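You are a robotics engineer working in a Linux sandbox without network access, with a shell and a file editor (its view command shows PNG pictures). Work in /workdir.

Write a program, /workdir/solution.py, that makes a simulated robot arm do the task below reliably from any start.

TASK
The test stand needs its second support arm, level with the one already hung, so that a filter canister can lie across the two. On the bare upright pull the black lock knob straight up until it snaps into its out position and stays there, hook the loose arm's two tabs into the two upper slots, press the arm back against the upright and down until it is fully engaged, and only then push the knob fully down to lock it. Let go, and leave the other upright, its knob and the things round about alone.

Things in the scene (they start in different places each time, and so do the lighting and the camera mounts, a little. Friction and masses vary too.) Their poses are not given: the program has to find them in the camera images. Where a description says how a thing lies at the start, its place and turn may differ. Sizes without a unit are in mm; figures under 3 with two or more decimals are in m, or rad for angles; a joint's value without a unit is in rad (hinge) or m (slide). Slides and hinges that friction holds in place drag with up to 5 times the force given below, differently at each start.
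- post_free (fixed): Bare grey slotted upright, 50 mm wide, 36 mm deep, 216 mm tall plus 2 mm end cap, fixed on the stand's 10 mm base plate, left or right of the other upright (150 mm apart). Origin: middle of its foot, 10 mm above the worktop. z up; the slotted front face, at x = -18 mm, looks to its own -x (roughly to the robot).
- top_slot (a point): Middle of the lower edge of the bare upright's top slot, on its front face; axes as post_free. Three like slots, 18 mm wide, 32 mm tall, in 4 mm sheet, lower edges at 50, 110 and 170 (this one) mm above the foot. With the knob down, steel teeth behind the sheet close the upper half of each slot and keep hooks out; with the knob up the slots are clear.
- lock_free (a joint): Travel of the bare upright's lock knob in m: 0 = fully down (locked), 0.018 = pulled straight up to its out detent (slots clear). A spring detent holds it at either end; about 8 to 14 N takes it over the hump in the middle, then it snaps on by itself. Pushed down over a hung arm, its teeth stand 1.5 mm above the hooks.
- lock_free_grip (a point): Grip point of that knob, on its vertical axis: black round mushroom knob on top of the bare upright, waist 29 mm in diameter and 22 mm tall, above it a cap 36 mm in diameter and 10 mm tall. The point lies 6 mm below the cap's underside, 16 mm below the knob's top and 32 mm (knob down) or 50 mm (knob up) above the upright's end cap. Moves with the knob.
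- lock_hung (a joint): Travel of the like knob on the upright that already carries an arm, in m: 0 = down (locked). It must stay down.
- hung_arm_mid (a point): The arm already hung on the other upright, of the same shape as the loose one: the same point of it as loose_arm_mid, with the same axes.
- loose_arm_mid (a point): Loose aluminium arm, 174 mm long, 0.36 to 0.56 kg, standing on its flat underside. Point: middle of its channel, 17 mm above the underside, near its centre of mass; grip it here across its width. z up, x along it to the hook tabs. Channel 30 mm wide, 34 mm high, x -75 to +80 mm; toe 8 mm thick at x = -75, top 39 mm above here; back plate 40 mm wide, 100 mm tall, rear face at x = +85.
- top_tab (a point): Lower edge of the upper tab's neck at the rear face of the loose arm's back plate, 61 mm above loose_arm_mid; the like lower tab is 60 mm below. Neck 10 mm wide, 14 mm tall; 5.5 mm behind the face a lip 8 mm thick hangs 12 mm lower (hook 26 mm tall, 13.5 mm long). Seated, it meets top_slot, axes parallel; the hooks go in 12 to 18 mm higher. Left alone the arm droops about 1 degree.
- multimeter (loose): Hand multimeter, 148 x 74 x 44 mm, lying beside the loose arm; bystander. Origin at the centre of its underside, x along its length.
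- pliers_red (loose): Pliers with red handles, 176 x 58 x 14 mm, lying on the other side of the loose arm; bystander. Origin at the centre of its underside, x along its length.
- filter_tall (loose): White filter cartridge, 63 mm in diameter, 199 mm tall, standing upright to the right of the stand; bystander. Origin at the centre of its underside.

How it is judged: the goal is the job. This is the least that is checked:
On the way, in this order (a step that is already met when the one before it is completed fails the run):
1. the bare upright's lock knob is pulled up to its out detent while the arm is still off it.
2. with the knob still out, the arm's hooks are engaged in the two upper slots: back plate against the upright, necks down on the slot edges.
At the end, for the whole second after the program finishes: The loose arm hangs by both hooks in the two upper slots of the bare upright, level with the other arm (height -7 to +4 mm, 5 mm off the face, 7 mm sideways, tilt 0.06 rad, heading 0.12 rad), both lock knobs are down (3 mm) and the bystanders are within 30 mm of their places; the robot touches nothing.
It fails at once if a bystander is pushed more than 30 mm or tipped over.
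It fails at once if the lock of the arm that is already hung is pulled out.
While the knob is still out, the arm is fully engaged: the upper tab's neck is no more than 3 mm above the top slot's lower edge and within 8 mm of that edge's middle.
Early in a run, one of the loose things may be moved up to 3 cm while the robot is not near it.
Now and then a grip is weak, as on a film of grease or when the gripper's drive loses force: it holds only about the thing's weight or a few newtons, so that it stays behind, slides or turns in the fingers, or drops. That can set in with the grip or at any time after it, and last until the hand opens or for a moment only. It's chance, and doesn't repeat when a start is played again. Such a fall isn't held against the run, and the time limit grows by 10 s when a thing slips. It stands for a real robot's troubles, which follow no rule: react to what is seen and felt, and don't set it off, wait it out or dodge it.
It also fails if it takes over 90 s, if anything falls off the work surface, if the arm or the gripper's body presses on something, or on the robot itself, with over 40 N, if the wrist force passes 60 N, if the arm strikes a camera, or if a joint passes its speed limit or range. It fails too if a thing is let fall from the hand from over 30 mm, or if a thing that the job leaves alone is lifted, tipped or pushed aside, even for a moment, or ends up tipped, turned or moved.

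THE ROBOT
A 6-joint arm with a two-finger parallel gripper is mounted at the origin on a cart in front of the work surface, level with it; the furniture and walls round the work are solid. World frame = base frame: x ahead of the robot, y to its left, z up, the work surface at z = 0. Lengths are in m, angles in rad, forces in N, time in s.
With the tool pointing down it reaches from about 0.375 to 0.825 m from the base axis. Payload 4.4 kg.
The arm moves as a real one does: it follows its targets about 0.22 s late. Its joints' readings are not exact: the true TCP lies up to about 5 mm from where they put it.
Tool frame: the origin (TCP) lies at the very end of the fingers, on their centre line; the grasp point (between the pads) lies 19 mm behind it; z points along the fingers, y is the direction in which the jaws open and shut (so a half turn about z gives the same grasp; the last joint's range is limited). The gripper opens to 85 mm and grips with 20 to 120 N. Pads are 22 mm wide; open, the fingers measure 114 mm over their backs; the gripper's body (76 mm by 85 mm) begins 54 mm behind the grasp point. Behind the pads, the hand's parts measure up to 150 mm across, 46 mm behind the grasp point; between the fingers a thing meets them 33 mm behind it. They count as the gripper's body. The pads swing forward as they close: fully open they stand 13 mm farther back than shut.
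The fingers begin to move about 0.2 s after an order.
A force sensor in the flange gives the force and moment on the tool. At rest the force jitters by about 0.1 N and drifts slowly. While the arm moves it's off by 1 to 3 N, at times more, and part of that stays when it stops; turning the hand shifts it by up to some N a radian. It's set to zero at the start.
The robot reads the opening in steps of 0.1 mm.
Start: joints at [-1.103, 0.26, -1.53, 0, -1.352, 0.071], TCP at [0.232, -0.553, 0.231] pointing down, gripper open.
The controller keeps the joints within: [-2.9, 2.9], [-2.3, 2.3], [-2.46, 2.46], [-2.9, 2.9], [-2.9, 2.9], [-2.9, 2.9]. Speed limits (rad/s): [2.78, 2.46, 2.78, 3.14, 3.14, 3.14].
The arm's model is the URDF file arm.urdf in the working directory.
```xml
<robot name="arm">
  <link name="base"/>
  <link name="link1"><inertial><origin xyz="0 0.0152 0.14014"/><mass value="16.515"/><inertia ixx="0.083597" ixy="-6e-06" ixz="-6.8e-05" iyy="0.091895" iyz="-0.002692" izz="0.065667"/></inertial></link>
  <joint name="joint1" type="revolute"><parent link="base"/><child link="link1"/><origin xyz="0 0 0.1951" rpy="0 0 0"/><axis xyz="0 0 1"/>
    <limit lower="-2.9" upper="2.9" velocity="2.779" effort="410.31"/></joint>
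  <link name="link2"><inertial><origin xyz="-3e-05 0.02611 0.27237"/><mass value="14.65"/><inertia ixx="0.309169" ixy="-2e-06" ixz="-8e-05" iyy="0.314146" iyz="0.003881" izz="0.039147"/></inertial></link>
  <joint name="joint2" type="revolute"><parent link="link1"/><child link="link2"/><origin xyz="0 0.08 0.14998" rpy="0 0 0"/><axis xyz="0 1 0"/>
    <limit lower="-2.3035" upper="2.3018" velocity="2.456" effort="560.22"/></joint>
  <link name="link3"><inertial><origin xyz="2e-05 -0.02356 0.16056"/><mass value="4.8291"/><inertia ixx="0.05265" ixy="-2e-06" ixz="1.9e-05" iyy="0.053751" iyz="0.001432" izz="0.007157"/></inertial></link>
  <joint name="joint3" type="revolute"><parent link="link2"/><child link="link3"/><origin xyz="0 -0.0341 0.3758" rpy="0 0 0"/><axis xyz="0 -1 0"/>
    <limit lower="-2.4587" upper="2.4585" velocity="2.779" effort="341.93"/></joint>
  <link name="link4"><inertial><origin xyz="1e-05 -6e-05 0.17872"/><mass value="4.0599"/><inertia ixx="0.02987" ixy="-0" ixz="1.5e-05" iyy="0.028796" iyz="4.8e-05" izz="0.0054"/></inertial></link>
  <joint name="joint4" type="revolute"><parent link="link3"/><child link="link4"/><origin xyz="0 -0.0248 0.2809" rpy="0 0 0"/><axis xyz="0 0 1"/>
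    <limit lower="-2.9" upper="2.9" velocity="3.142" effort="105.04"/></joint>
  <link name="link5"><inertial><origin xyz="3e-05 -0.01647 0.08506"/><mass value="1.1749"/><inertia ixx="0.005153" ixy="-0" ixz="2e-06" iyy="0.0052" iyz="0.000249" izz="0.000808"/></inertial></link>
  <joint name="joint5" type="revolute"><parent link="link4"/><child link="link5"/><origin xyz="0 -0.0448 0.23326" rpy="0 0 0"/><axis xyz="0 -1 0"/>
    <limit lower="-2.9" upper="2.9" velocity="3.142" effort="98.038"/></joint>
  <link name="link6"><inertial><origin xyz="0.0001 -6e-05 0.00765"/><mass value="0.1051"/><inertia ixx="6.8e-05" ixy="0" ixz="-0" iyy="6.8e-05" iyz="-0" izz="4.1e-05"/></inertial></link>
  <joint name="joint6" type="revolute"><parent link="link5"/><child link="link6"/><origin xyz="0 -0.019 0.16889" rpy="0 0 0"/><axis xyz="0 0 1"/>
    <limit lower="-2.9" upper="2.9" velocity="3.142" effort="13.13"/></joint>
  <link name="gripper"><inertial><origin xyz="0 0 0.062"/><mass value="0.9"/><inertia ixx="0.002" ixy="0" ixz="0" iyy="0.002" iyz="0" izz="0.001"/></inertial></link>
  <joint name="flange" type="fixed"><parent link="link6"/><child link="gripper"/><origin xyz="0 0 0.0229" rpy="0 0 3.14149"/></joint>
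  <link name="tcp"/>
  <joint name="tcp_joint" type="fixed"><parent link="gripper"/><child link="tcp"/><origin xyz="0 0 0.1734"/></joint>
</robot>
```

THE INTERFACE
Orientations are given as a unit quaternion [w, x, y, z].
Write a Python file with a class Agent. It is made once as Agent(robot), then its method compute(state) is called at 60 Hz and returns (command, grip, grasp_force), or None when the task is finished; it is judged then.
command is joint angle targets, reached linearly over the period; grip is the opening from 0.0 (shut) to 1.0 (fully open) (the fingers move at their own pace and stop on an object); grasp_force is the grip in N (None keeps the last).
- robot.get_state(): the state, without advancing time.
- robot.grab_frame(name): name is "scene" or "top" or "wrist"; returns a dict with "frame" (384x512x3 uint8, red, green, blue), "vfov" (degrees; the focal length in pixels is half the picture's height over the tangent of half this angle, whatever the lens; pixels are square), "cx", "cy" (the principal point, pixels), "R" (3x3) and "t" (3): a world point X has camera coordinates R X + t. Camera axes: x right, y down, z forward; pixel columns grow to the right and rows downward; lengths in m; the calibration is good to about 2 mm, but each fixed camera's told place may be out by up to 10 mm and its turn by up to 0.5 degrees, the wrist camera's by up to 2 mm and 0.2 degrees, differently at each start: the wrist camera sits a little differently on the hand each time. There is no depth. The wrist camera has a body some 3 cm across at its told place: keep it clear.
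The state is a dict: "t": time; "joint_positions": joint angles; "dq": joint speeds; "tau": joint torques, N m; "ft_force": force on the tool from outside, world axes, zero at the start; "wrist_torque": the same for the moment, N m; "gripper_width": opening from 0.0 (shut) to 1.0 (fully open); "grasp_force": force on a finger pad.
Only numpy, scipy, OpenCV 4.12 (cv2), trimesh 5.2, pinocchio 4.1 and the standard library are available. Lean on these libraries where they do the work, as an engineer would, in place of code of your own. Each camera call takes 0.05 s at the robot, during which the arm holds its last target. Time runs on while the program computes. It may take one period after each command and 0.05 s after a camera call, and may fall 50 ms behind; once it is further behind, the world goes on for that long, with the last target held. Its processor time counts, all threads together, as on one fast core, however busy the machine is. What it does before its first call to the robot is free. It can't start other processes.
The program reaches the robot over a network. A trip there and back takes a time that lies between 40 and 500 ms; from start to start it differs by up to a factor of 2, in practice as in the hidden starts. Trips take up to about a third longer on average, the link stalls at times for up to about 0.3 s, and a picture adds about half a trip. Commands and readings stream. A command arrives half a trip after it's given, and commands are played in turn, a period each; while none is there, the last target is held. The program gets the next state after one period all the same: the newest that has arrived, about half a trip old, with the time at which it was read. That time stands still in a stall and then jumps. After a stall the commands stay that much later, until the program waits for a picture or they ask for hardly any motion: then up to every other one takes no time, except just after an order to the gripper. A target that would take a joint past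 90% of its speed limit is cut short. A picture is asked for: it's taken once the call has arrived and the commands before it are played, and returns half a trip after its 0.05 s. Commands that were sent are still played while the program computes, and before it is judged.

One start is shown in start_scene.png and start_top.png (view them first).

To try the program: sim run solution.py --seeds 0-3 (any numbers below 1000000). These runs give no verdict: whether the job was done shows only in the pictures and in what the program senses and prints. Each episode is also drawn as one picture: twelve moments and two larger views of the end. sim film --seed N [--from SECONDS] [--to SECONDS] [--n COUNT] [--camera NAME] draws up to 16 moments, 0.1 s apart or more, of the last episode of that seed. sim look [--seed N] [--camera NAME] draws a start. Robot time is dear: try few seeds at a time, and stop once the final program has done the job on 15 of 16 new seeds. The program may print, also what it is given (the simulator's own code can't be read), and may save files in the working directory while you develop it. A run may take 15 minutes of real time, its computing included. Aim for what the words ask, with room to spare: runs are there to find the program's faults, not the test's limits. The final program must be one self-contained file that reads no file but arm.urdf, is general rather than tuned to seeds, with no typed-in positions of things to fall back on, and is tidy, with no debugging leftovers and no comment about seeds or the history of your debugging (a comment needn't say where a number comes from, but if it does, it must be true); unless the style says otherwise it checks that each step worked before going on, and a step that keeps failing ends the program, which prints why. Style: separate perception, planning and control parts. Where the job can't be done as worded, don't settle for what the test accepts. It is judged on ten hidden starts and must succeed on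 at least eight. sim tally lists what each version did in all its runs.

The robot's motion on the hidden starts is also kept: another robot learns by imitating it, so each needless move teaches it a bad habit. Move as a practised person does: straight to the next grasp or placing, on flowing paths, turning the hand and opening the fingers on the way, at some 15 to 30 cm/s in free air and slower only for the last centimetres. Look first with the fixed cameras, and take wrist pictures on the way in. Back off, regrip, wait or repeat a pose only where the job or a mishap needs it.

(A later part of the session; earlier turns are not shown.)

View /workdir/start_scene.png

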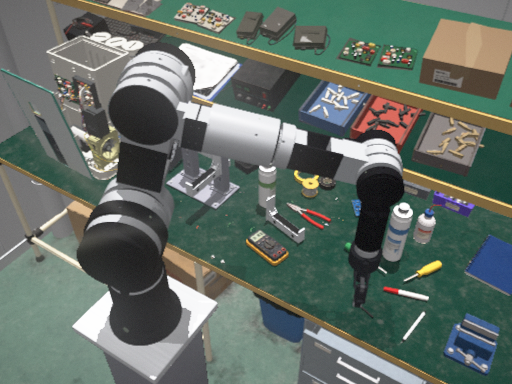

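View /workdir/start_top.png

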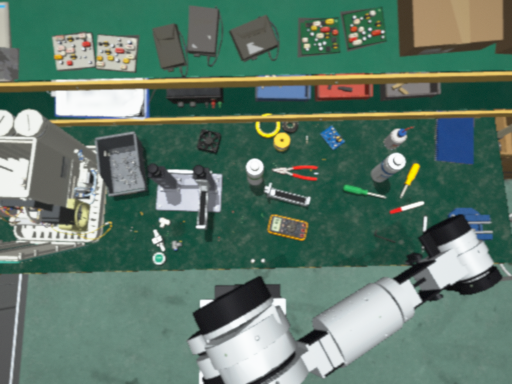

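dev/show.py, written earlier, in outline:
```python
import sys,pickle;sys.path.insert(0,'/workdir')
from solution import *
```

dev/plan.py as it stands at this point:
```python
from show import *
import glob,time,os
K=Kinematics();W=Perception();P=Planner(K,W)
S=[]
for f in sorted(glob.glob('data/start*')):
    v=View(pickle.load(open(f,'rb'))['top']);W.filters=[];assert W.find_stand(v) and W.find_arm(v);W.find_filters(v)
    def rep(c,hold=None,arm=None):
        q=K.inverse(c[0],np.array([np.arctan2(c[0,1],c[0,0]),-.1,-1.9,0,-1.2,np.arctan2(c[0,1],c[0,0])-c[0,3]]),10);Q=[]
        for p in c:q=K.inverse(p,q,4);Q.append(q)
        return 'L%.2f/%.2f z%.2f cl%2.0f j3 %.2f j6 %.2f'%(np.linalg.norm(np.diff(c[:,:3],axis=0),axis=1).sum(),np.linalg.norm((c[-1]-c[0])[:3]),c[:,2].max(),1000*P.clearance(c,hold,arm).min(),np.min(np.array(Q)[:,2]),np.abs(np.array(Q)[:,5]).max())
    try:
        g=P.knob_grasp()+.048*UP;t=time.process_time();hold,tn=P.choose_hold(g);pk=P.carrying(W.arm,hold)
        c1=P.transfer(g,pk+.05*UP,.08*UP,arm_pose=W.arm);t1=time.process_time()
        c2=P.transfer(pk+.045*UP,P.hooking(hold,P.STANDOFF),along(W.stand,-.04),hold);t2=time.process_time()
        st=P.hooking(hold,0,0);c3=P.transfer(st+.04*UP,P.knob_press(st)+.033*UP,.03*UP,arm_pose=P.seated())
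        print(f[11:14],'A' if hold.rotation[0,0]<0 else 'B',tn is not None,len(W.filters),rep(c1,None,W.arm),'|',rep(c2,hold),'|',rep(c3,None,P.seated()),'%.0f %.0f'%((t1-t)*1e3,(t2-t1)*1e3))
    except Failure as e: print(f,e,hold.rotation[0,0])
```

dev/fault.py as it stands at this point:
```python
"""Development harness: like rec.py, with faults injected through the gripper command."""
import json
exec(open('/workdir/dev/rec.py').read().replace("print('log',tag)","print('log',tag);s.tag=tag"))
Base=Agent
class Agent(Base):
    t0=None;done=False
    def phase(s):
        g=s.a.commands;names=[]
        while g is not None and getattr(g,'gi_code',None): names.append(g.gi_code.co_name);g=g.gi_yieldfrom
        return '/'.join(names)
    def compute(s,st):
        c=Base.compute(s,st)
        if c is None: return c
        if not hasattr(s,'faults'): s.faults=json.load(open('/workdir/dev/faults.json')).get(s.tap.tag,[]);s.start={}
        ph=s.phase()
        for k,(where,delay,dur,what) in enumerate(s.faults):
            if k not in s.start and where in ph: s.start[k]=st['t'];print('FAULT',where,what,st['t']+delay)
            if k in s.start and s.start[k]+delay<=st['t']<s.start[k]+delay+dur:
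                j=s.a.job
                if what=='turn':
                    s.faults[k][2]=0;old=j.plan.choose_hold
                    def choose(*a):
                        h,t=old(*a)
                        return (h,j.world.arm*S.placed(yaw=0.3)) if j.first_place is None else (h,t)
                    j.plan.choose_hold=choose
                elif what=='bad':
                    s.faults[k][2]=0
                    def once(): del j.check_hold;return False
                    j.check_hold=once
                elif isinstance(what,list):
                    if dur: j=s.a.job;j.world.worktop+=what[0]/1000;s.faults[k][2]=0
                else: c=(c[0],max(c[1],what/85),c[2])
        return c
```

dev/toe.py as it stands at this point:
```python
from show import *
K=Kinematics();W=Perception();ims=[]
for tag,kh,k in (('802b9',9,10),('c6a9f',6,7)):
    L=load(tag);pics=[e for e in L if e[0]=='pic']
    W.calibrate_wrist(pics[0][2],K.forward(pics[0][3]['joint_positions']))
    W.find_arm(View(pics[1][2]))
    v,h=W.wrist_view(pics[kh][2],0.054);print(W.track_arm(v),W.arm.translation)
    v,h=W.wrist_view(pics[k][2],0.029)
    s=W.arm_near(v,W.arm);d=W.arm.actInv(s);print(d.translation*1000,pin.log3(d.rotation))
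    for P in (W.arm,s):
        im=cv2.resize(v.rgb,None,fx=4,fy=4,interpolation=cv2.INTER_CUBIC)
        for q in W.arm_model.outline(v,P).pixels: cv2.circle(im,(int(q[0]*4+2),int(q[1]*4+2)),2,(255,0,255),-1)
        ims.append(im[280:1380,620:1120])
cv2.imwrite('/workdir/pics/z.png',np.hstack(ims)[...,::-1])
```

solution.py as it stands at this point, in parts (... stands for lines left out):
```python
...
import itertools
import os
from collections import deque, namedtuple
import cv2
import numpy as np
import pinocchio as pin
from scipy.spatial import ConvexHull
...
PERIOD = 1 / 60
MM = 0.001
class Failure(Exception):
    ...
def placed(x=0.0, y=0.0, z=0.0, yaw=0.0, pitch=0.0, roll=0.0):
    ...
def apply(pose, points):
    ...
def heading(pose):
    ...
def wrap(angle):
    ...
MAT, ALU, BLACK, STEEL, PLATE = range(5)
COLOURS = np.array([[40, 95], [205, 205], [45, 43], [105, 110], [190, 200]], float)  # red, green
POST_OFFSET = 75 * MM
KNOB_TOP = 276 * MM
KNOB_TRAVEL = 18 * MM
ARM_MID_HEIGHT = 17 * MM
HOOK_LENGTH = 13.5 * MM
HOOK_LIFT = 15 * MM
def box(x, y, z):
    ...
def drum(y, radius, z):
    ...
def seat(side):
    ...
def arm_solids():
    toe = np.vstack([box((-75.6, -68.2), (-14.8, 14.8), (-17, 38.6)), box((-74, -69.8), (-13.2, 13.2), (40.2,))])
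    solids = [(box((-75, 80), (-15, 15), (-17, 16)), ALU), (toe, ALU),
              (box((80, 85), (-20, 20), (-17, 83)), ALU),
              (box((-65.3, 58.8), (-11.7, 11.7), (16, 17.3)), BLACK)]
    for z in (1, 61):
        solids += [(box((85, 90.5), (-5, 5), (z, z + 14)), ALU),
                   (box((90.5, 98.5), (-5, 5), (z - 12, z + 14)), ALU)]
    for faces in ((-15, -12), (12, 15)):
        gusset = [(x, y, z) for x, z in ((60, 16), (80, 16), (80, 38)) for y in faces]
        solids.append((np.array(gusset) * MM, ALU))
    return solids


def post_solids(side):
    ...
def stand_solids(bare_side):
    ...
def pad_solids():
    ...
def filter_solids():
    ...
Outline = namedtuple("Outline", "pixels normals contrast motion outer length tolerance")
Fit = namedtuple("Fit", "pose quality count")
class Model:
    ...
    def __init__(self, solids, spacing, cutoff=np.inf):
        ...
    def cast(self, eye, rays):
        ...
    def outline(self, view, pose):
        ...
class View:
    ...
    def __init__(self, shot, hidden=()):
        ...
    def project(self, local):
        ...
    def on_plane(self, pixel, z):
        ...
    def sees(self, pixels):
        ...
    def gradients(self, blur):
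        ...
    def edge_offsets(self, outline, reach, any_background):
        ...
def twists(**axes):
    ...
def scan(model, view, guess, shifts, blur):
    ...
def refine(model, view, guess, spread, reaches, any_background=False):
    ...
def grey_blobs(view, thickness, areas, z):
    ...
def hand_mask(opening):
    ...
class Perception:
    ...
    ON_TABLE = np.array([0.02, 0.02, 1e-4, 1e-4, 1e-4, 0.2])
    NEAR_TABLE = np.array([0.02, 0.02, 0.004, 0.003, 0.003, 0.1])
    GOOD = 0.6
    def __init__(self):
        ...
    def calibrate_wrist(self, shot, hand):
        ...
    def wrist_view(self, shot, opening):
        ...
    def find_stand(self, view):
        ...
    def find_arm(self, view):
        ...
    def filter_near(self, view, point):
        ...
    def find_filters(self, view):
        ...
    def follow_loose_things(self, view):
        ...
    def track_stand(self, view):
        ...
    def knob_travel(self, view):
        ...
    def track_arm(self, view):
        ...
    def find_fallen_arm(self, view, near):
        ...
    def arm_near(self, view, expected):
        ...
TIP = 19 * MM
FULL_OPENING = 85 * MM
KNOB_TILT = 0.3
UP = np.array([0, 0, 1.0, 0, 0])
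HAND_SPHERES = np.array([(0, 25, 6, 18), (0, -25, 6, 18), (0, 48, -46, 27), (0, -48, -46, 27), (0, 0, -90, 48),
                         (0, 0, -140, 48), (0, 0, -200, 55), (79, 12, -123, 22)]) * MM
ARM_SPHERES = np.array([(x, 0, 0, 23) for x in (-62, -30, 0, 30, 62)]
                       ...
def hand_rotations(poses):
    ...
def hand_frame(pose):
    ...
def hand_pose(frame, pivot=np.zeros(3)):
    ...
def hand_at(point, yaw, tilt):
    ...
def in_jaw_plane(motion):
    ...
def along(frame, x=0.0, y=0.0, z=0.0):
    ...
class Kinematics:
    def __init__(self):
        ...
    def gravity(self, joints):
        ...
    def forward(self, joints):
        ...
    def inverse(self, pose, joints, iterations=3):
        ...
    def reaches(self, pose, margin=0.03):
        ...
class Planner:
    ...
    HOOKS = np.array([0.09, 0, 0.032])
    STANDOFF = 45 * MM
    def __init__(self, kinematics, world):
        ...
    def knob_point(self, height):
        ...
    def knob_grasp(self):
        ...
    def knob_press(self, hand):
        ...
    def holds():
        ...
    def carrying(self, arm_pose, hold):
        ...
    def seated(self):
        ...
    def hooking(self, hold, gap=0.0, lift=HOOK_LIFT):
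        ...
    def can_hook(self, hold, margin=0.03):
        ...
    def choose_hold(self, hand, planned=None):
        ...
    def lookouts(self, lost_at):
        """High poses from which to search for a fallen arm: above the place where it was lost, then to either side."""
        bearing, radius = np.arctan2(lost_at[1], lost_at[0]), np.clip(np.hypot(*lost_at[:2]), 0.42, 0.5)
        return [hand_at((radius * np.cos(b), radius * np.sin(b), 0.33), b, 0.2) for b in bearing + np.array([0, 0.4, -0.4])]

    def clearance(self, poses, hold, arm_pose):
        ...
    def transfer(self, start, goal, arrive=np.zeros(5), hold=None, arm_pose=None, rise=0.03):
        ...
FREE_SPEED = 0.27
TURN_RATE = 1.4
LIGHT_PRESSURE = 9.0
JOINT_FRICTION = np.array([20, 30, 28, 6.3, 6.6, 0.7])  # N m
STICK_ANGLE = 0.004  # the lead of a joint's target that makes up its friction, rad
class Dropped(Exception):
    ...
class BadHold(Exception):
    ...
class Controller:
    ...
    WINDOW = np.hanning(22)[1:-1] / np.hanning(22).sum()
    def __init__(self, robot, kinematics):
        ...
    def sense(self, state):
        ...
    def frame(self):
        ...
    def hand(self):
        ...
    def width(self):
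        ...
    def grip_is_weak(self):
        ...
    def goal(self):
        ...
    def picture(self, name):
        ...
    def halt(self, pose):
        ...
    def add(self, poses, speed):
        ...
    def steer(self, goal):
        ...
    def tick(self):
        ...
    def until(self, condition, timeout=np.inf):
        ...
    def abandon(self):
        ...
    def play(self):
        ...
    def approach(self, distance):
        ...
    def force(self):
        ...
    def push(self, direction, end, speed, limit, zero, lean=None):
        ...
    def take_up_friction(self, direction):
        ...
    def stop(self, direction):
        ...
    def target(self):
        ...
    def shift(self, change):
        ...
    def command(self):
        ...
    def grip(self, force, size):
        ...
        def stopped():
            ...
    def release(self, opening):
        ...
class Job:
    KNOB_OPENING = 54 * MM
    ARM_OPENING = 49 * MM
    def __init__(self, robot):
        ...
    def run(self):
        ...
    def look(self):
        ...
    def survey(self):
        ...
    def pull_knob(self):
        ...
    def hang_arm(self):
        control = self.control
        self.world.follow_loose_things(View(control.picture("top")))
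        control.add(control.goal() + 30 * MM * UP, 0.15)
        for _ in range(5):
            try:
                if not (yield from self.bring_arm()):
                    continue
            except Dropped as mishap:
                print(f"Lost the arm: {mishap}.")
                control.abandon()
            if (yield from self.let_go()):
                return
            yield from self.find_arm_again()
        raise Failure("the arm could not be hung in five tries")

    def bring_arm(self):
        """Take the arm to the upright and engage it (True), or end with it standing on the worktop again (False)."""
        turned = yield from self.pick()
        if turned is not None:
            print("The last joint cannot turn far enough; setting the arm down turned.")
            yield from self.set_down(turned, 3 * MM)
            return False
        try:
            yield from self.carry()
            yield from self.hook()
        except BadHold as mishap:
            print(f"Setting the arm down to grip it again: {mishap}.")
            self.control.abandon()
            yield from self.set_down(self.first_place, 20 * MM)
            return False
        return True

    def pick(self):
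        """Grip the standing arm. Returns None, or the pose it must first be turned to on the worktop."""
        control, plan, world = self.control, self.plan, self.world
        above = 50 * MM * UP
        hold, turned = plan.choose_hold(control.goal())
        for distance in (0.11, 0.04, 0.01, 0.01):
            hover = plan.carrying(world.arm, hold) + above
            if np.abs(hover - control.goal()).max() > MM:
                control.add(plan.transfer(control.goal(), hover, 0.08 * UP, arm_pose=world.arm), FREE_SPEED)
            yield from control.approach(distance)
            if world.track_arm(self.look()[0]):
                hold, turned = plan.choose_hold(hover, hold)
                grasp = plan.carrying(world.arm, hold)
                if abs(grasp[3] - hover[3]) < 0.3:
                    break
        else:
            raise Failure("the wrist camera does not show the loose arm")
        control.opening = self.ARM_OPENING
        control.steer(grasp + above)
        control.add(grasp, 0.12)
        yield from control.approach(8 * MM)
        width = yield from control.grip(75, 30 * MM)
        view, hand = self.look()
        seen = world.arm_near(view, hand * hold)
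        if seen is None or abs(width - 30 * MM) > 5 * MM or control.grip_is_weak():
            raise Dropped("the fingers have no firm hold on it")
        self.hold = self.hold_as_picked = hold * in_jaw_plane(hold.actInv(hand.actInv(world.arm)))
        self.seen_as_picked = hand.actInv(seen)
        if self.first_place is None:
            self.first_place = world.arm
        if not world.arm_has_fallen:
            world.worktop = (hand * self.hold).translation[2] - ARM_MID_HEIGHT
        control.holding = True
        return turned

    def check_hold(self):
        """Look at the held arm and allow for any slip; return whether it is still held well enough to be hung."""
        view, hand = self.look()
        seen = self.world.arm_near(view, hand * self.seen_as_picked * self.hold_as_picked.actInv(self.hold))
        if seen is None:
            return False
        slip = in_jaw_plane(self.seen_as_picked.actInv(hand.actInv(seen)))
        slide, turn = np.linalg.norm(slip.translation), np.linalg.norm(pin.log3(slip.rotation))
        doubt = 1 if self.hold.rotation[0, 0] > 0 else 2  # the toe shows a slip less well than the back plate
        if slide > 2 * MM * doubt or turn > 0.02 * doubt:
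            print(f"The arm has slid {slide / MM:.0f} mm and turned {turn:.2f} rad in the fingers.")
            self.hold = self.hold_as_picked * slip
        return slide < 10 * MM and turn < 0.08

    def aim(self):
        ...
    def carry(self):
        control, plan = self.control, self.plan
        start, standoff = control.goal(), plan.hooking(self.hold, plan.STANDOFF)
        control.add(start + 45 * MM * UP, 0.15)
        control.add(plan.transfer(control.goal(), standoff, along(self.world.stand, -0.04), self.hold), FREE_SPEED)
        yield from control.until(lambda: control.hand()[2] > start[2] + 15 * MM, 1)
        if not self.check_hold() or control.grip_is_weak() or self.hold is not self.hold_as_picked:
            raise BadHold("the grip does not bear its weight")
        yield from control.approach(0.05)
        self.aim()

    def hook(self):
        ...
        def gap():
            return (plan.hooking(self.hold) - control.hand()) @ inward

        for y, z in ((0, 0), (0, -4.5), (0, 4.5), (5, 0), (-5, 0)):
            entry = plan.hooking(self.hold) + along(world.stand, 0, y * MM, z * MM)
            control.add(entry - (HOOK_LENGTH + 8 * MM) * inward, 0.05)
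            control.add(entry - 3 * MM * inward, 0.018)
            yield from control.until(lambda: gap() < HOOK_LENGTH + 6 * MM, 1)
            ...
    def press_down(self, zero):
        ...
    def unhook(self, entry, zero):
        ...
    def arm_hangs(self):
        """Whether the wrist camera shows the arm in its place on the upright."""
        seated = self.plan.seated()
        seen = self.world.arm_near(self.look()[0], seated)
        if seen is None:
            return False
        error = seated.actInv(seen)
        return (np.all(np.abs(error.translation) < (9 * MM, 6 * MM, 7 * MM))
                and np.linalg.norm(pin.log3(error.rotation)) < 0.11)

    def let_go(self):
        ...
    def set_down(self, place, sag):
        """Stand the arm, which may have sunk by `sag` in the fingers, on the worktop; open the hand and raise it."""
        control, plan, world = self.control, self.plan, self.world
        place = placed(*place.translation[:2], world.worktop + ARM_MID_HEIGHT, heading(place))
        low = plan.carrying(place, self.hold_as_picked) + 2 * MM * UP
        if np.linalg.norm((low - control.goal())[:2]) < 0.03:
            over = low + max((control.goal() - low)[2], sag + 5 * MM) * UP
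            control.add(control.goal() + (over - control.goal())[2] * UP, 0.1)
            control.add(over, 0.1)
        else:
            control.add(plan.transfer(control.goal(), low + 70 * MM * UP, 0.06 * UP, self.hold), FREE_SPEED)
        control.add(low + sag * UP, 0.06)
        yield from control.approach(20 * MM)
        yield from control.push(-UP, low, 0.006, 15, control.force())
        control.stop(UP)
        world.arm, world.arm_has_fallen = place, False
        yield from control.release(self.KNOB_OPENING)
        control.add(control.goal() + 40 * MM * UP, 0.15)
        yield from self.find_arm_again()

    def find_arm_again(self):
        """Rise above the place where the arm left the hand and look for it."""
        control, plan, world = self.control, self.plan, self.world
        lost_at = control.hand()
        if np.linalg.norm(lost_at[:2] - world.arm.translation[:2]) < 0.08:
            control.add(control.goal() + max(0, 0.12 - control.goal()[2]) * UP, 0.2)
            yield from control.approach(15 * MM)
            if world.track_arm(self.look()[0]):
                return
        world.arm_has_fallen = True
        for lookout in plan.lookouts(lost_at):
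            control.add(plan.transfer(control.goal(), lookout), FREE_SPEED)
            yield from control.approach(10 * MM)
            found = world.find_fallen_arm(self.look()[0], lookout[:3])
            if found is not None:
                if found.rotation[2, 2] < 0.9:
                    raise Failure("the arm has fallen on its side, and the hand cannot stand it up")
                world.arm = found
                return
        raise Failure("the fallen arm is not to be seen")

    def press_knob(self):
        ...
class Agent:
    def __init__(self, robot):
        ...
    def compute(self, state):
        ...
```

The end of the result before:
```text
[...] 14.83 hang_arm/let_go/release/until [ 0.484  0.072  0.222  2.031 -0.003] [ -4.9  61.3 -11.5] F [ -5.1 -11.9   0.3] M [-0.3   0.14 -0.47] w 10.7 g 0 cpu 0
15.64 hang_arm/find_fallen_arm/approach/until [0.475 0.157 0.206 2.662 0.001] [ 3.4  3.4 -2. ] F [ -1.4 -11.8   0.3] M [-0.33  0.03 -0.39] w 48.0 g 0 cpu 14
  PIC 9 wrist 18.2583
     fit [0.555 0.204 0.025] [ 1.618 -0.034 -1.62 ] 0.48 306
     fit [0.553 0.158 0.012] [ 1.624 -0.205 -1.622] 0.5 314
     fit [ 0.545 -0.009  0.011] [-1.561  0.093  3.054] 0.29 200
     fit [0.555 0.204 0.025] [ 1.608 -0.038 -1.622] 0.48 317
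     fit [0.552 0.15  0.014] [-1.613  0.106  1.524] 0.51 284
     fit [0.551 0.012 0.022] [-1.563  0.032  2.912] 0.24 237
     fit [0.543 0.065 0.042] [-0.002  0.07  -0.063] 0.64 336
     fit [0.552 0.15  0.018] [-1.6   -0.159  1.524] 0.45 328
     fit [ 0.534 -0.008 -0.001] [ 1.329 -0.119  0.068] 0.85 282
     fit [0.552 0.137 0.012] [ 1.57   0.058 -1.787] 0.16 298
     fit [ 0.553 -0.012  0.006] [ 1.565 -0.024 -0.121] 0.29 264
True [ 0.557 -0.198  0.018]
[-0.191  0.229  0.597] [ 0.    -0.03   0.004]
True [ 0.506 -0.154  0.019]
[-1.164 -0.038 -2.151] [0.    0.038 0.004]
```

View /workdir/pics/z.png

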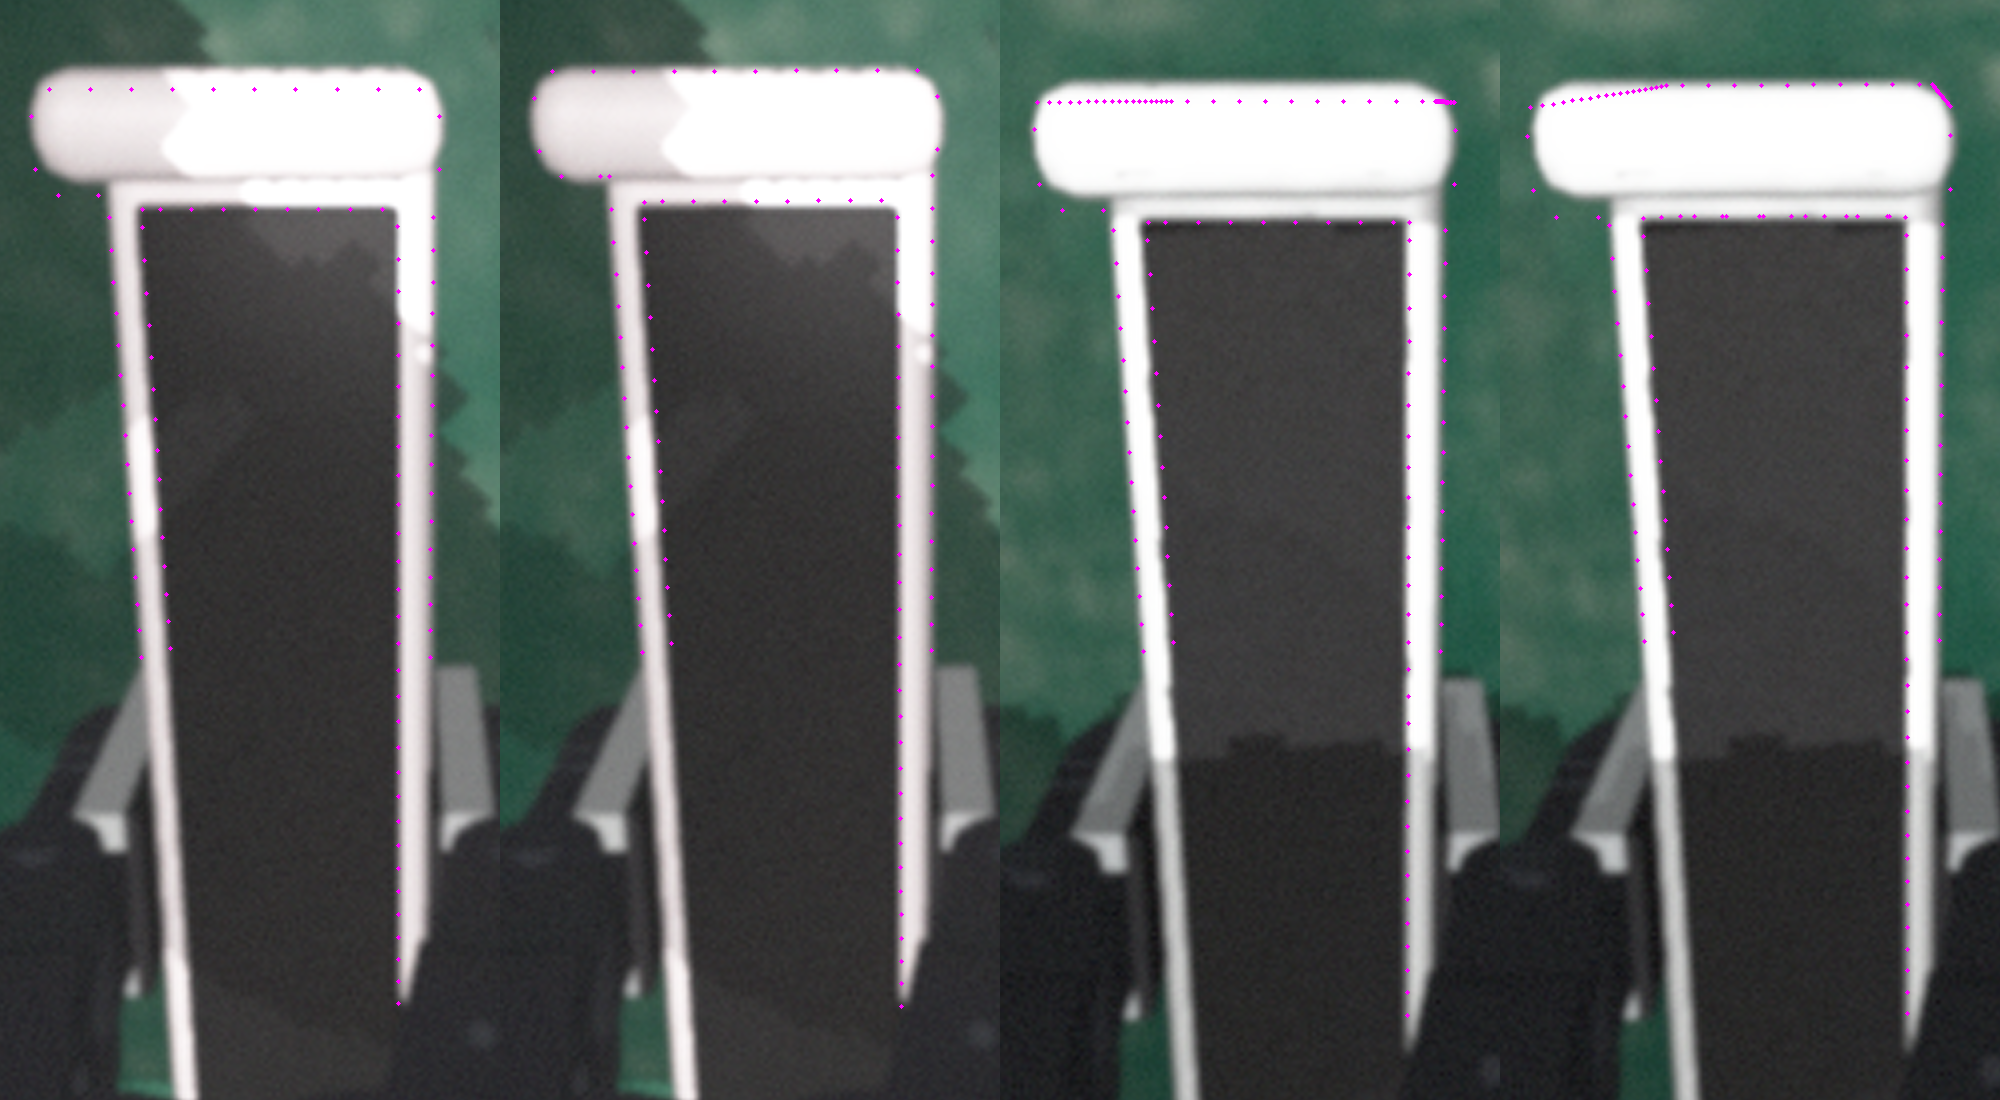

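```bash
cd /workdir && cat > dev/toe2.py <<'E'
from show import *
import solution as S
K=Kinematics();base=S.arm_solids
def variant(x0,x1,top,body):
    def f():
        s=base();s[1]=(np.vstack([box((x0,x1),(-14.8,14.8),(33,top-1.6)),box((x0+1.6,x1-1.6),(-13.2,13.2),(top,))]),ALU)
        s.append((box(body,(-14.8,14.8),(-17,33)),ALU));return s
    return f
cases=(('802b9',5,(6,7)),('802b9',9,(10,11)),('c6a9f',6,(7,8)),('6d226',5,(6,7)),('56d72',5,(6,7,8)),('64d7d',6,(7,)))
Ls={t:[e for e in load(t) if e[0]=='pic'] for t,_,_ in cases}
for name,f in (('base',base),('a',variant(-76.8,-69,40.2,(-75,-69.5))),('b',variant(-77,-69,39,(-75,-69.5))),('c',variant(-77.3,-69.3,39.6,(-75,-70)))):
    W=Perception();W.arm_model=Model(f(),3*MM);print(name)
    for tag,kh,ks in cases:
        pics=Ls[tag];W.calibrate_wrist(pics[0][2],K.forward(pics[0][3]['joint_positions']));ok=W.find_arm(View(pics[1][2]))
        v,h=W.wrist_view(pics[kh][2],0.054);ok2=W.track_arm(v);q=refine(W.arm_model,v,W.arm,W.NEAR_TABLE,(2,)).quality
        out='%s %d%d q%.2f %s'%(tag,ok,ok2,q,(W.arm.translation*1000).round(1));hold=None
        for k in ks:
            v,h=W.wrist_view(pics[k][2],0.029);hold=hold or h.actInv(W.arm)
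            s=W.arm_near(v,h*hold);d=(h*hold).actInv(s);q=refine(W.arm_model,v,s,np.full(6,1e-4),(2,),True).quality
            out+=' | %.1f %.1f %.3f q%.2f'%(d.translation[0]*1000,d.translation[2]*1000,pin.log3(d.rotation)[1],q)
        print('  ',out)
    pics=Ls['802b9'];W.calibrate_wrist(pics[0][2],K.forward(pics[0][3]['joint_positions']))
    for k in (15,16):
        v,h=W.wrist_view(pics[k][2],0.029 if k==15 else .054);s=W.arm_near(v,placed(.542,.268,.118,-.093));print('   seated',s.translation,pin.rpy.matrixToRpy(s.rotation))
E
python dev/toe2.py
```

```text
base
   802b9 11 q0.91 [ 557.3 -198.5   15.4] | -1.1 0.2 0.037 q0.77 | -1.1 0.2 0.037 q0.77
   802b9 11 q0.92 [ 557.1 -197.7   17.9] | -0.2 0.6 -0.030 q0.85 | -0.2 0.6 -0.030 q0.84
   c6a9f 11 q0.95 [ 506.2 -153.8   18.5] | -1.2 -2.2 0.038 q0.85 | -1.2 -2.1 0.034 q0.83
   6d226 11 q0.95 [ 450.6 -188.2   16.6] | 1.5 0.0 0.001 q0.77 | 1.5 -0.1 -0.001 q0.81
   56d72 11 q0.98 [ 461.4 -254.2   17.1] | 2.0 -0.8 -0.008 q0.88 | 2.0 -0.9 -0.009 q0.89 | 2.1 -0.9 -0.011 q0.83
   64d7d 11 q0.97 [ 441.4 -177.4   16.6] | 2.0 0.8 -0.005 q0.83
   seated [0.546 0.268 0.121] [-0.    -0.059 -0.088]
   seated [0.544 0.268 0.121] [-0.    -0.017 -0.096]
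a
   802b9 11 q0.92 [ 557.6 -198.2   15.7] | 0.2 1.1 0.003 q0.81 | 0.3 1.3 0.001 q0.82
   802b9 11 q0.98 [ 557.3 -197.5   18.2] | -0.1 -1.3 0.003 q0.83 | -0.1 -1.3 0.003 q0.84
   c6a9f 11 q0.98 [ 506.1 -153.8   18.3] | -0.6 -1.8 0.007 q0.81 | -0.6 -2.1 0.008 q0.82
   6d226 11 q0.90 [ 450.7 -188.7   15.1] | 1.0 1.5 0.001 q0.77 | 1.0 1.5 -0.002 q0.81
   56d72 11 q0.94 [ 461.4 -254.2   17.4] | 2.0 -1.1 -0.008 q0.88 | 2.0 -1.2 -0.009 q0.91 | 2.2 -1.3 -0.011 q0.83
   64d7d 11 q0.97 [ 441.4 -177.4   16.6] | 2.1 0.8 -0.005 q0.83
   seated [0.545 0.268 0.118] [-0.    -0.004 -0.089]
   seated [0.545 0.268 0.121] [ 0.    -0.002 -0.096]
b
   802b9 11 q0.93 [ 557.6 -198.2   15.8] | 0.1 0.7 0.008 q0.83 | 0.2 0.8 0.006 q0.84
   802b9 11 q0.99 [ 557.2 -197.6   18. ] | -0.3 -1.4 0.009 q0.84 | -0.2 -1.4 0.007 q0.85
   c6a9f 11 q0.99 [ 505.9 -153.8   18.2] | -0.7 -2.1 0.012 q0.88 | -0.7 -2.3 0.012 q0.87
   6d226 11 q0.91 [ 450.7 -188.5   15.5] | 1.1 1.1 0.001 q0.77 | 1.1 1.1 -0.002 q0.80
   56d72 11 q0.94 [ 461.4 -254.2   17.4] | 2.0 -1.1 -0.008 q0.88 | 2.0 -1.2 -0.009 q0.91 | 2.2 -1.2 -0.011 q0.84
   64d7d 11 q0.97 [ 441.4 -177.4   16.6] | 2.1 0.8 -0.006 q0.84
   seated [0.545 0.268 0.117] [-0.     0.005 -0.089]
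   seated [0.545 0.268 0.121] [ 0.    -0.003 -0.096]
c
   802b9 11 q0.92 [ 557.4 -198.4   15.5] | -0.2 0.4 0.015 q0.82 | -0.0 0.6 0.012 q0.83
   802b9 11 q1.00 [ 557.1 -197.7   17.8] | -0.6 -1.7 0.018 q0.82 | -0.4 -1.6 0.015 q0.82
   c6a9f 11 q0.95 [ 505.6 -153.7   17.9] | -1.0 -2.3 0.018 q0.84 | -0.8 -2.0 0.013 q0.83
   6d226 11 q0.91 [ 450.8 -188.8   14.8] | 0.9 1.8 0.001 q0.77 | 0.9 1.8 -0.002 q0.80
   56d72 11 q0.94 [ 461.4 -254.2   17.4] | 2.0 -1.1 -0.008 q0.88 | 2.1 -1.2 -0.009 q0.90 | 2.2 -1.3 -0.011 q0.83
   64d7d 11 q0.97 [ 441.4 -177.4   16.6] | 2.1 0.8 -0.006 q0.83
   seated [0.545 0.268 0.116] [-0.     0.021 -0.088]
   seated [0.546 0.268 0.119] [ 0.    -0.019 -0.097]
```

```bash
cd /workdir && python - <<'E'
s=open('dev/toe2.py').read()
i=s.index("for name,f in");j=s.index("\n",i)
s=s[:i]+"for name,f in (('d',variant(-76.8,-69,40.2,(-76.8,-69))),('e',variant(-76.8,-68.6,39.6,(-75,-68.6))),('f',variant(-76.8,-68.2,40.2,(-76,-68.2)))):"+s[j:]
open('dev/toe2.py','w').write(s)
E
python dev/toe2.py; python - <<'E'
import sys;sys.path.insert(0,'/workdir/dev')
from show import *
ims=[]
for tag,k,r in (('6d226',5,(270,340,220,310)),('327c3',-1,(80,200,110,290)),('c6a9f',5,(60,330,180,330))):
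    im=[e for e in load(tag) if e[0]=='pic'][k][2]['frame'][r[0]:r[1],r[2]:r[3]]
    ims.append(cv2.resize(im,None,fx=700/im.shape[0],fy=700/im.shape[0],interpolation=cv2.INTER_CUBIC)[:700])
cv2.imwrite('/workdir/pics/z.png',np.hstack(ims)[...,::-1])
E
```

View /workdir/pics/z.png

```text
d
   802b9 11 q0.95 [ 557.5 -198.4   15.4] | -0.1 1.4 0.002 q0.81 | 0.0 1.5 0.000 q0.82
   802b9 11 q0.98 [ 557.3 -197.5   18.2] | -0.1 -1.3 0.003 q0.83 | -0.1 -1.3 0.003 q0.84
   c6a9f 11 q0.98 [ 506.  -153.8   18.3] | -0.6 -1.8 0.007 q0.82 | -0.6 -2.1 0.008 q0.82
   6d226 11 q0.91 [ 450.7 -188.7   15.1] | 1.0 1.5 0.001 q0.77 | 1.0 1.4 -0.002 q0.81
   56d72 11 q0.94 [ 461.4 -254.2   17.4] | 2.0 -1.1 -0.008 q0.89 | 2.1 -1.2 -0.009 q0.91 | 2.2 -1.3 -0.011 q0.83
   64d7d 11 q0.97 [ 441.4 -177.4   16.6] | 2.1 0.8 -0.005 q0.83
   seated [0.545 0.268 0.118] [-0.    -0.004 -0.089]
   seated [0.545 0.268 0.121] [ 0.    -0.002 -0.096]
e
   802b9 11 q0.92 [ 557.6 -198.2   15.7] | 0.2 1.1 0.002 q0.82 | 0.3 1.2 0.001 q0.83
   802b9 11 q0.98 [ 557.3 -197.5   18.2] | -0.1 -1.2 0.003 q0.84 | -0.1 -1.2 0.003 q0.83
   c6a9f 11 q0.98 [ 506.1 -153.8   18.3] | -0.6 -1.8 0.009 q0.81 | -0.6 -2.1 0.009 q0.81
   6d226 11 q0.91 [ 450.7 -188.6   15.4] | 1.1 1.2 0.001 q0.77 | 1.1 1.2 -0.002 q0.80
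   56d72 11 q0.94 [ 461.4 -254.2   17.4] | 2.0 -1.1 -0.008 q0.88 | 2.0 -1.2 -0.009 q0.90 | 2.2 -1.2 -0.011 q0.83
   64d7d 11 q0.97 [ 441.4 -177.4   16.6] | 2.1 0.8 -0.006 q0.83
   seated [0.545 0.268 0.118] [ 0.   -0.   -0.09]
   seated [0.545 0.268 0.121] [ 0.    -0.003 -0.096]
f
   802b9 11 q0.90 [ 557.3 -198.5   15.3] | -0.3 1.5 0.003 q0.79 | -0.2 1.6 0.001 q0.80
   802b9 11 q0.98 [ 557.3 -197.5   18.2] | -0.2 -1.2 0.004 q0.81 | -0.1 -1.3 0.004 q0.81
   c6a9f 11 q0.97 [ 506.  -153.8   18.3] | -0.6 -1.7 0.009 q0.81 | -0.6 -2.1 0.009 q0.81
   6d226 11 q0.91 [ 450.7 -188.7   15.1] | 1.0 1.5 0.001 q0.77 | 1.0 1.5 -0.002 q0.81
   56d72 11 q0.94 [ 461.4 -254.2   17.4] | 2.0 -1.1 -0.008 q0.88 | 2.1 -1.2 -0.009 q0.90 | 2.2 -1.3 -0.011 q0.82
   64d7d 11 q0.97 [ 441.4 -177.4   16.6] | 2.1 0.8 -0.006 q0.84
   seated [0.545 0.268 0.118] [ 0.    -0.003 -0.088]
   seated [0.545 0.268 0.121] [ 0.    -0.002 -0.096]
```

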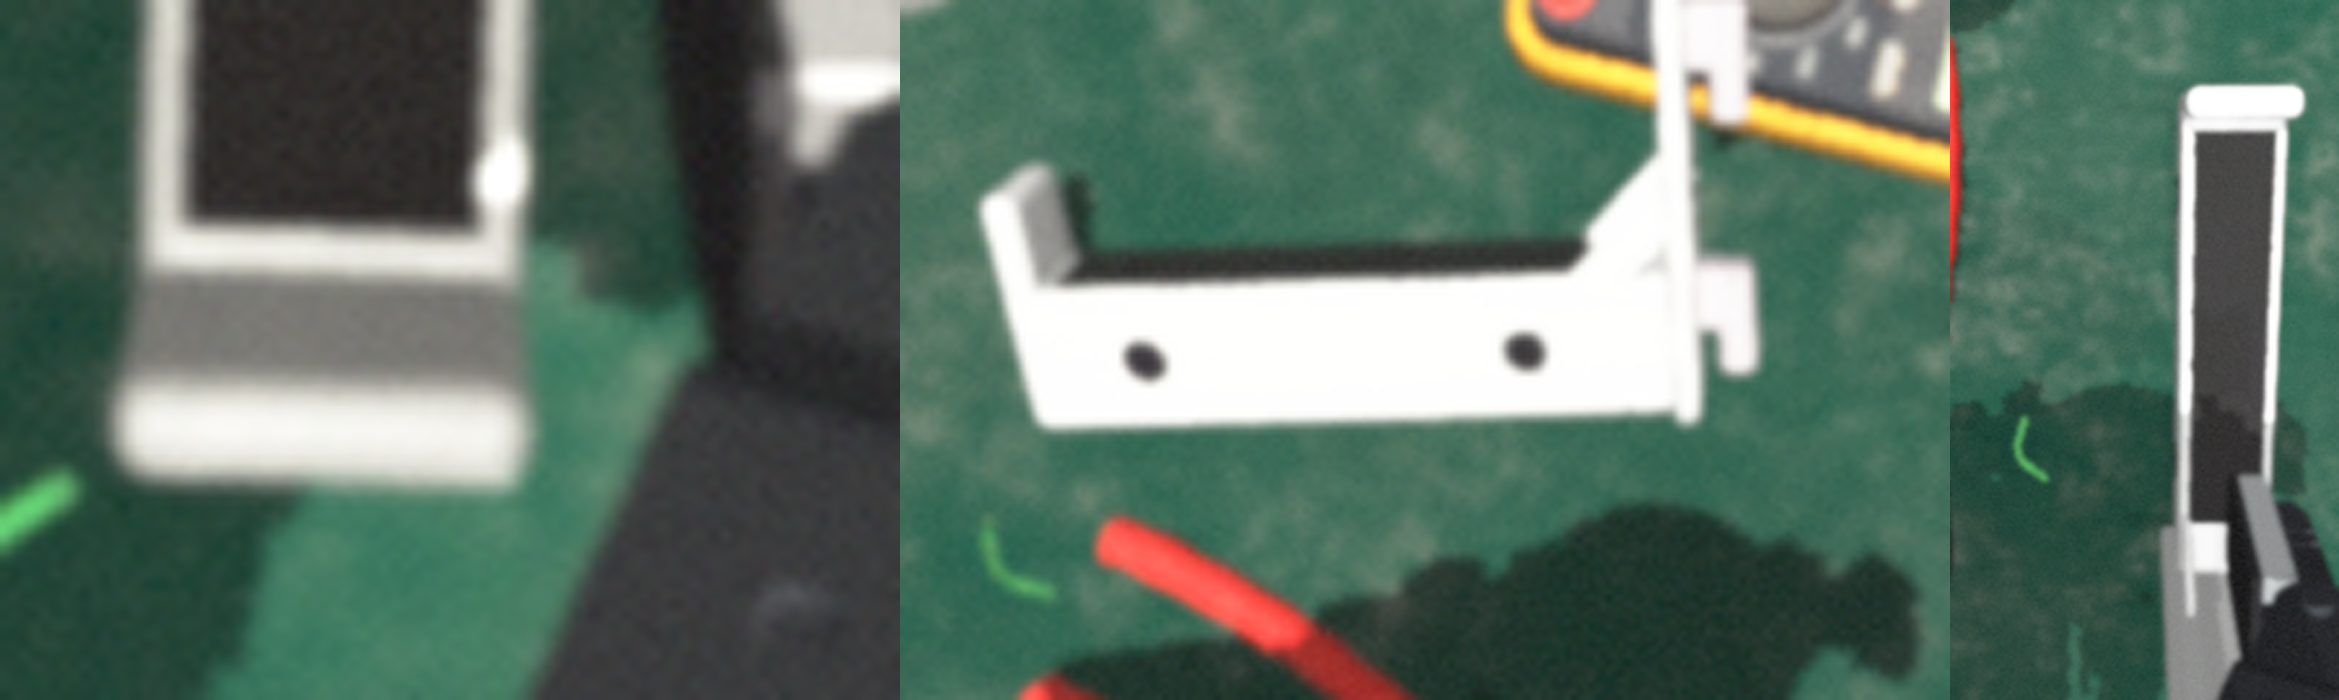

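```bash
cd /workdir && python - <<'E'
s=open('dev/toe2.py').read()
i=s.index("def variant");j=s.index("cases=")
s=s[:i]+'''def variant(x0,x1,top,b):
    def f():
        s=base();s[1]=(np.vstack([box((b,b+8),(-14.8,14.8),(-17,)),box((x0,x1),(-14.8,14.8),(top-1.6,)),box((x0+1.6,x1-1.6),(-13.2,13.2),(top,))]),ALU)
        s[0]=(box((b,80),(-15,15),(-17,16)),ALU);return s
    return f
'''+s[j:]
s=s.replace("('c6a9f',6,(7,8))","('c6a9f',5,(7,)),('c6a9f',6,(7,8))")
i=s.index("for name,f in");j=s.index("\n",i)
s=s[:i]+"for name,f in (('g',variant(-76.8,-69,40.2,-70)),('h',variant(-76.8,-69,39.2,-70)),('i',variant(-76.6,-69,39.6,-68))):"+s[j:]
open('dev/toe2.py','w').write(s)
E
python dev/toe2.py
```

```text
g
   802b9 11 q0.88 [ 558.  -197.9   15.5] | 0.6 1.3 0.003 q0.81 | 0.7 1.4 0.001 q0.81
   802b9 11 q0.98 [ 557.3 -197.5   18.2] | -0.1 -1.3 0.004 q0.83 | -0.1 -1.3 0.004 q0.82
   c6a9f 11 q0.73 [ 506.1 -153.9   16.2] | -0.5 0.1 0.008 q0.82
   c6a9f 11 q0.97 [ 506.  -153.8   18.3] | -0.6 -2.0 0.008 q0.81 | -0.6 -2.2 0.009 q0.81
   6d226 11 q0.91 [ 450.7 -188.7   15.1] | 1.0 1.5 0.001 q0.78 | 1.0 1.5 -0.002 q0.81
   56d72 11 q0.94 [ 461.4 -254.2   17.4] | 2.0 -1.1 -0.008 q0.88 | 2.0 -1.2 -0.009 q0.91 | 2.2 -1.3 -0.011 q0.83
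   64d7d 11 q0.97 [ 441.4 -177.4   16.6] | 2.0 0.9 -0.005 q0.84
   seated [0.545 0.268 0.118] [-0.    -0.003 -0.089]
   seated [0.545 0.268 0.121] [ 0.    -0.002 -0.096]
h
   802b9 11 q0.89 [ 557.9 -197.9   15.6] | 0.6 1.2 0.003 q0.83 | 0.6 1.4 0.001 q0.83
   802b9 11 q0.98 [ 557.3 -197.5   18.2] | -0.1 -1.3 0.003 q0.83 | -0.1 -1.3 0.003 q0.83
   c6a9f 11 q0.73 [ 506.1 -153.9   16.3] | -0.5 0.1 0.008 q0.87
   c6a9f 11 q0.98 [ 506.1 -153.8   18.4] | -0.6 -1.9 0.008 q0.87 | -0.6 -2.1 0.009 q0.85
   6d226 11 q0.91 [ 450.7 -188.5   15.6] | 1.2 1.0 0.001 q0.78 | 1.2 0.9 -0.001 q0.81
   56d72 11 q0.94 [ 461.4 -254.2   17.3] | 2.0 -1.1 -0.008 q0.88 | 2.0 -1.1 -0.009 q0.91 | 2.2 -1.2 -0.011 q0.82
   64d7d 11 q0.97 [ 441.4 -177.4   16.6] | 2.0 0.8 -0.006 q0.84
   seated [0.545 0.268 0.118] [ 0.    -0.002 -0.09 ]
   seated [0.545 0.268 0.121] [ 0.    -0.002 -0.096]
i
   802b9 11 q0.88 [ 558.1 -197.7   15.6] | 0.9 1.5 -0.004 q0.83 | 1.0 1.5 -0.005 q0.82
   802b9 11 q0.98 [ 557.4 -197.5   18.3] | 0.1 -1.1 -0.004 q0.83 | 0.0 -1.1 -0.003 q0.83
   c6a9f 11 q0.74 [ 506.2 -153.9   16.5] | -0.4 0.3 0.001 q0.85
   c6a9f 11 q0.98 [ 506.2 -153.8   18.5] | -0.4 -1.6 0.001 q0.85 | -0.4 -1.9 0.002 q0.84
   6d226 11 q0.91 [ 450.7 -188.5   15.6] | 1.2 0.9 0.001 q0.78 | 1.2 0.9 -0.002 q0.80
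   56d72 11 q0.94 [ 461.4 -254.2   17.3] | 2.0 -1.1 -0.008 q0.88 | 2.0 -1.1 -0.009 q0.90 | 2.2 -1.2 -0.011 q0.83
   64d7d 11 q0.96 [ 441.4 -177.4   16.6] | 2.1 0.8 -0.006 q0.85
   seated [0.545 0.268 0.119] [ 0.001 -0.005 -0.09 ]
   seated [0.545 0.268 0.121] [ 0.    -0.004 -0.096]
```

```bash
cd /workdir && cat > dev/patch3.py <<'E'
s=open('solution.py').read()
def rep(a,b):
    global s
    assert s.count(a)==1,(s.count(a),a)
    s=s.replace(a,b)
rep("""    toe = np.vstack([box((-75.6, -68.2), (-14.8, 14.8), (-17, 38.6)), box((-74, -69.8), (-13.2, 13.2), (40.2,))])
    solids = [(box((-75, 80),""","""    toe = np.vstack([box((-68, -60), (-14.8, 14.8), (-17,)), box((-76.6, -69), (-14.8, 14.8), (38,)),
                     box((-75, -70.6), (-13.2, 13.2), (39.6,))])
    solids = [(box((-68, 80),""")
rep("""        self.hold = self.hold_as_picked = hold * in_jaw_plane(hold.actInv(hand.actInv(world.arm)))
        self.seen_as_picked = hand.actInv(seen)
        if self.first_place is None:
            self.first_place = world.arm
        if not world.arm_has_fallen:
            world.worktop = (hand * self.hold).translation[2] - ARM_MID_HEIGHT
""","""        if world.arm_has_fallen:
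            world.arm = seen  # it need not lie level
        else:
            world.worktop = world.arm.translation[2] - ARM_MID_HEIGHT
        if self.first_place is None:
            self.first_place = world.arm
        self.hold = self.hold_as_picked = hold * in_jaw_plane(hold.actInv(hand.actInv(world.arm)))
        self.seen_as_picked = hand.actInv(seen)
""")
rep("""    def check_hold(self):
        \"\"\"Look at the held arm and allow for any slip; return whether it is still held well enough to be hung.\"\"\"
""","""    def check_hold(self, most_slide=10 * MM):
        \"\"\"Look at the held arm and allow for any slip; return whether that slip is small enough to go on.\"\"\"
""")
rep("""        doubt = 1 if self.hold.rotation[0, 0] > 0 else 2  # the toe shows a slip less well than the back plate
        if slide > 2 * MM * doubt or turn > 0.02 * doubt:
""","""        if slide > 1.8 * MM or turn > 0.022:
""")
rep("return slide < 10 * MM and turn < 0.08","return slide < most_slide and turn < 0.08")
rep("if not self.check_hold() or control.grip_is_weak() or self.hold is not self.hold_as_picked:","if not self.check_hold(3 * MM) or control.grip_is_weak():")
rep("""            control.add(entry - 3 * MM * inward, 0.018)
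""","""            control.add(entry - (HOOK_LENGTH - 4 * MM) * inward, 0.013)
            control.add(entry - 3 * MM * inward, 0.018)
""")
rep("""        seated = self.plan.seated()
        seen = self.world.arm_near(self.look()[0], seated)
        if seen is None:
            return False
        error = seated.actInv(seen)
        return (np.all(np.abs(error.translation) < (9 * MM, 6 * MM, 7 * MM))
""","""        drooping = self.plan.seated() * placed(z=-1.5 * MM, pitch=-0.017)
        seen = self.world.arm_near(self.look()[0], drooping)
        if seen is None:
            return False
        error = drooping.actInv(seen)
        return (np.all(np.abs(error.translation) < (9 * MM, 6 * MM, 8 * MM))
""")
rep("np.linalg.norm(pin.log3(error.rotation)) < 0.11","np.linalg.norm(pin.log3(error.rotation)) < 0.09")
rep("""                control.abandon()
            if (yield from self.let_go()):
                return
            yield from self.find_arm_again()
""","""                control.abandon()
            lost_at = control.hand()
            if (yield from self.let_go()):
                return
            yield from self.find_arm_again(lost_at)
""")
rep("        yield from self.find_arm_again()\n","        yield from self.find_arm_again(low)\n")
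rep("    def find_arm_again(self):","    def find_arm_again(self, lost_at):")
rep("""        lost_at = control.hand()
        if np.linalg.norm(lost_at[:2] - world.arm.translation[:2]) < 0.08:""","""        if np.linalg.norm(control.goal()[:2] - world.arm.translation[:2]) < 0.08:""")
rep("np.array([0, 0.4, -0.4])","np.array([0, -0.4, 0.4])")
open('solution.py','w').write(s)
E
python dev/patch3.py; python dev/plan.py | cut -c1-20 | tr '\n' ' '; awk 'length>120{print FILENAME":"FNR": "$0}' solution.py
```

```text
000 B False 1 L0.49/ 001 B False 1 L0.62/ 002 B False 1 L0.42/ 003 B False 2 L0.45/ 004 A False 2 L0.58/ 005 B False 1 L0.52/ 006 A False 1 L0.51/ 007 B False 1 L0.40/ 008 B False 1 L0.69/ 009 B False 1 L0.61/ 010 A False 1 L0.69/ 011 B False 1 L0.61/ 012 B False 1 L0.51/ 013 B False 1 L0.59/ 014 B False 1 L0.41/ 015 A False 1 L0.62/ solution.py:180:                        (material[1:, keep] == MAT).any(0), length[keep], np.maximum(0.9, 0.55 * MM * view.focal / local[:, 2]))
solution.py:401:         scores = np.array([scan(self.knob_model, view, self.stand * placed(0, self.side * POST_OFFSET, z), shifts, 1.0)[0]
solution.py:419:         """Search a wrist picture round a point for the arm, on its underside or on a flank. Returns its pose or None."""
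solution.py:462:     return np.stack([np.stack(row, -1) for row in ((cy * ct, sy, cy * st), (sy * ct, -cy, sy * st), (st, 0 * st, -ct))], -2)
solution.py:549:         """The arm's two poses in the hand: camera over the hooks' end, leaning back from the upright, or over the toe."""
solution.py:558:         """Where the arm is to hang. Its height counts from the worktop as found at the pick, which cancels the robot's error."""
solution.py:569:         return all(self.kinematics.reaches(pose, margin) for pose in poses) and self.clearance(poses, None, None).min() > 5 * MM
solution.py:580:         options = [(abs(pick[3] - hand[3]) + abs(self.hooking(hold)[3] - pick[3]), hold) for pick, hold in options if reaches(pick, 0.05)]
solution.py:593:         return [hand_at((radius * np.cos(b), radius * np.sin(b), 0.33), b, 0.2) for b in bearing + np.array([0, -0.4, 0.4])]
solution.py:623:         for first, last, swerve in itertools.product((0, 0.05, 0.11, 0.18, 0.28), (0, 0.04, 0.09, 0.16, 0.25), (0, 0.06, 0.12, -0.06)):
solution.py:633:             wanted = np.minimum(0.025, np.minimum(gaps[0] - 0.005 + 0.1 * run, gaps[-1] - 0.005 + 0.1 * (run[-1] - run)))
```

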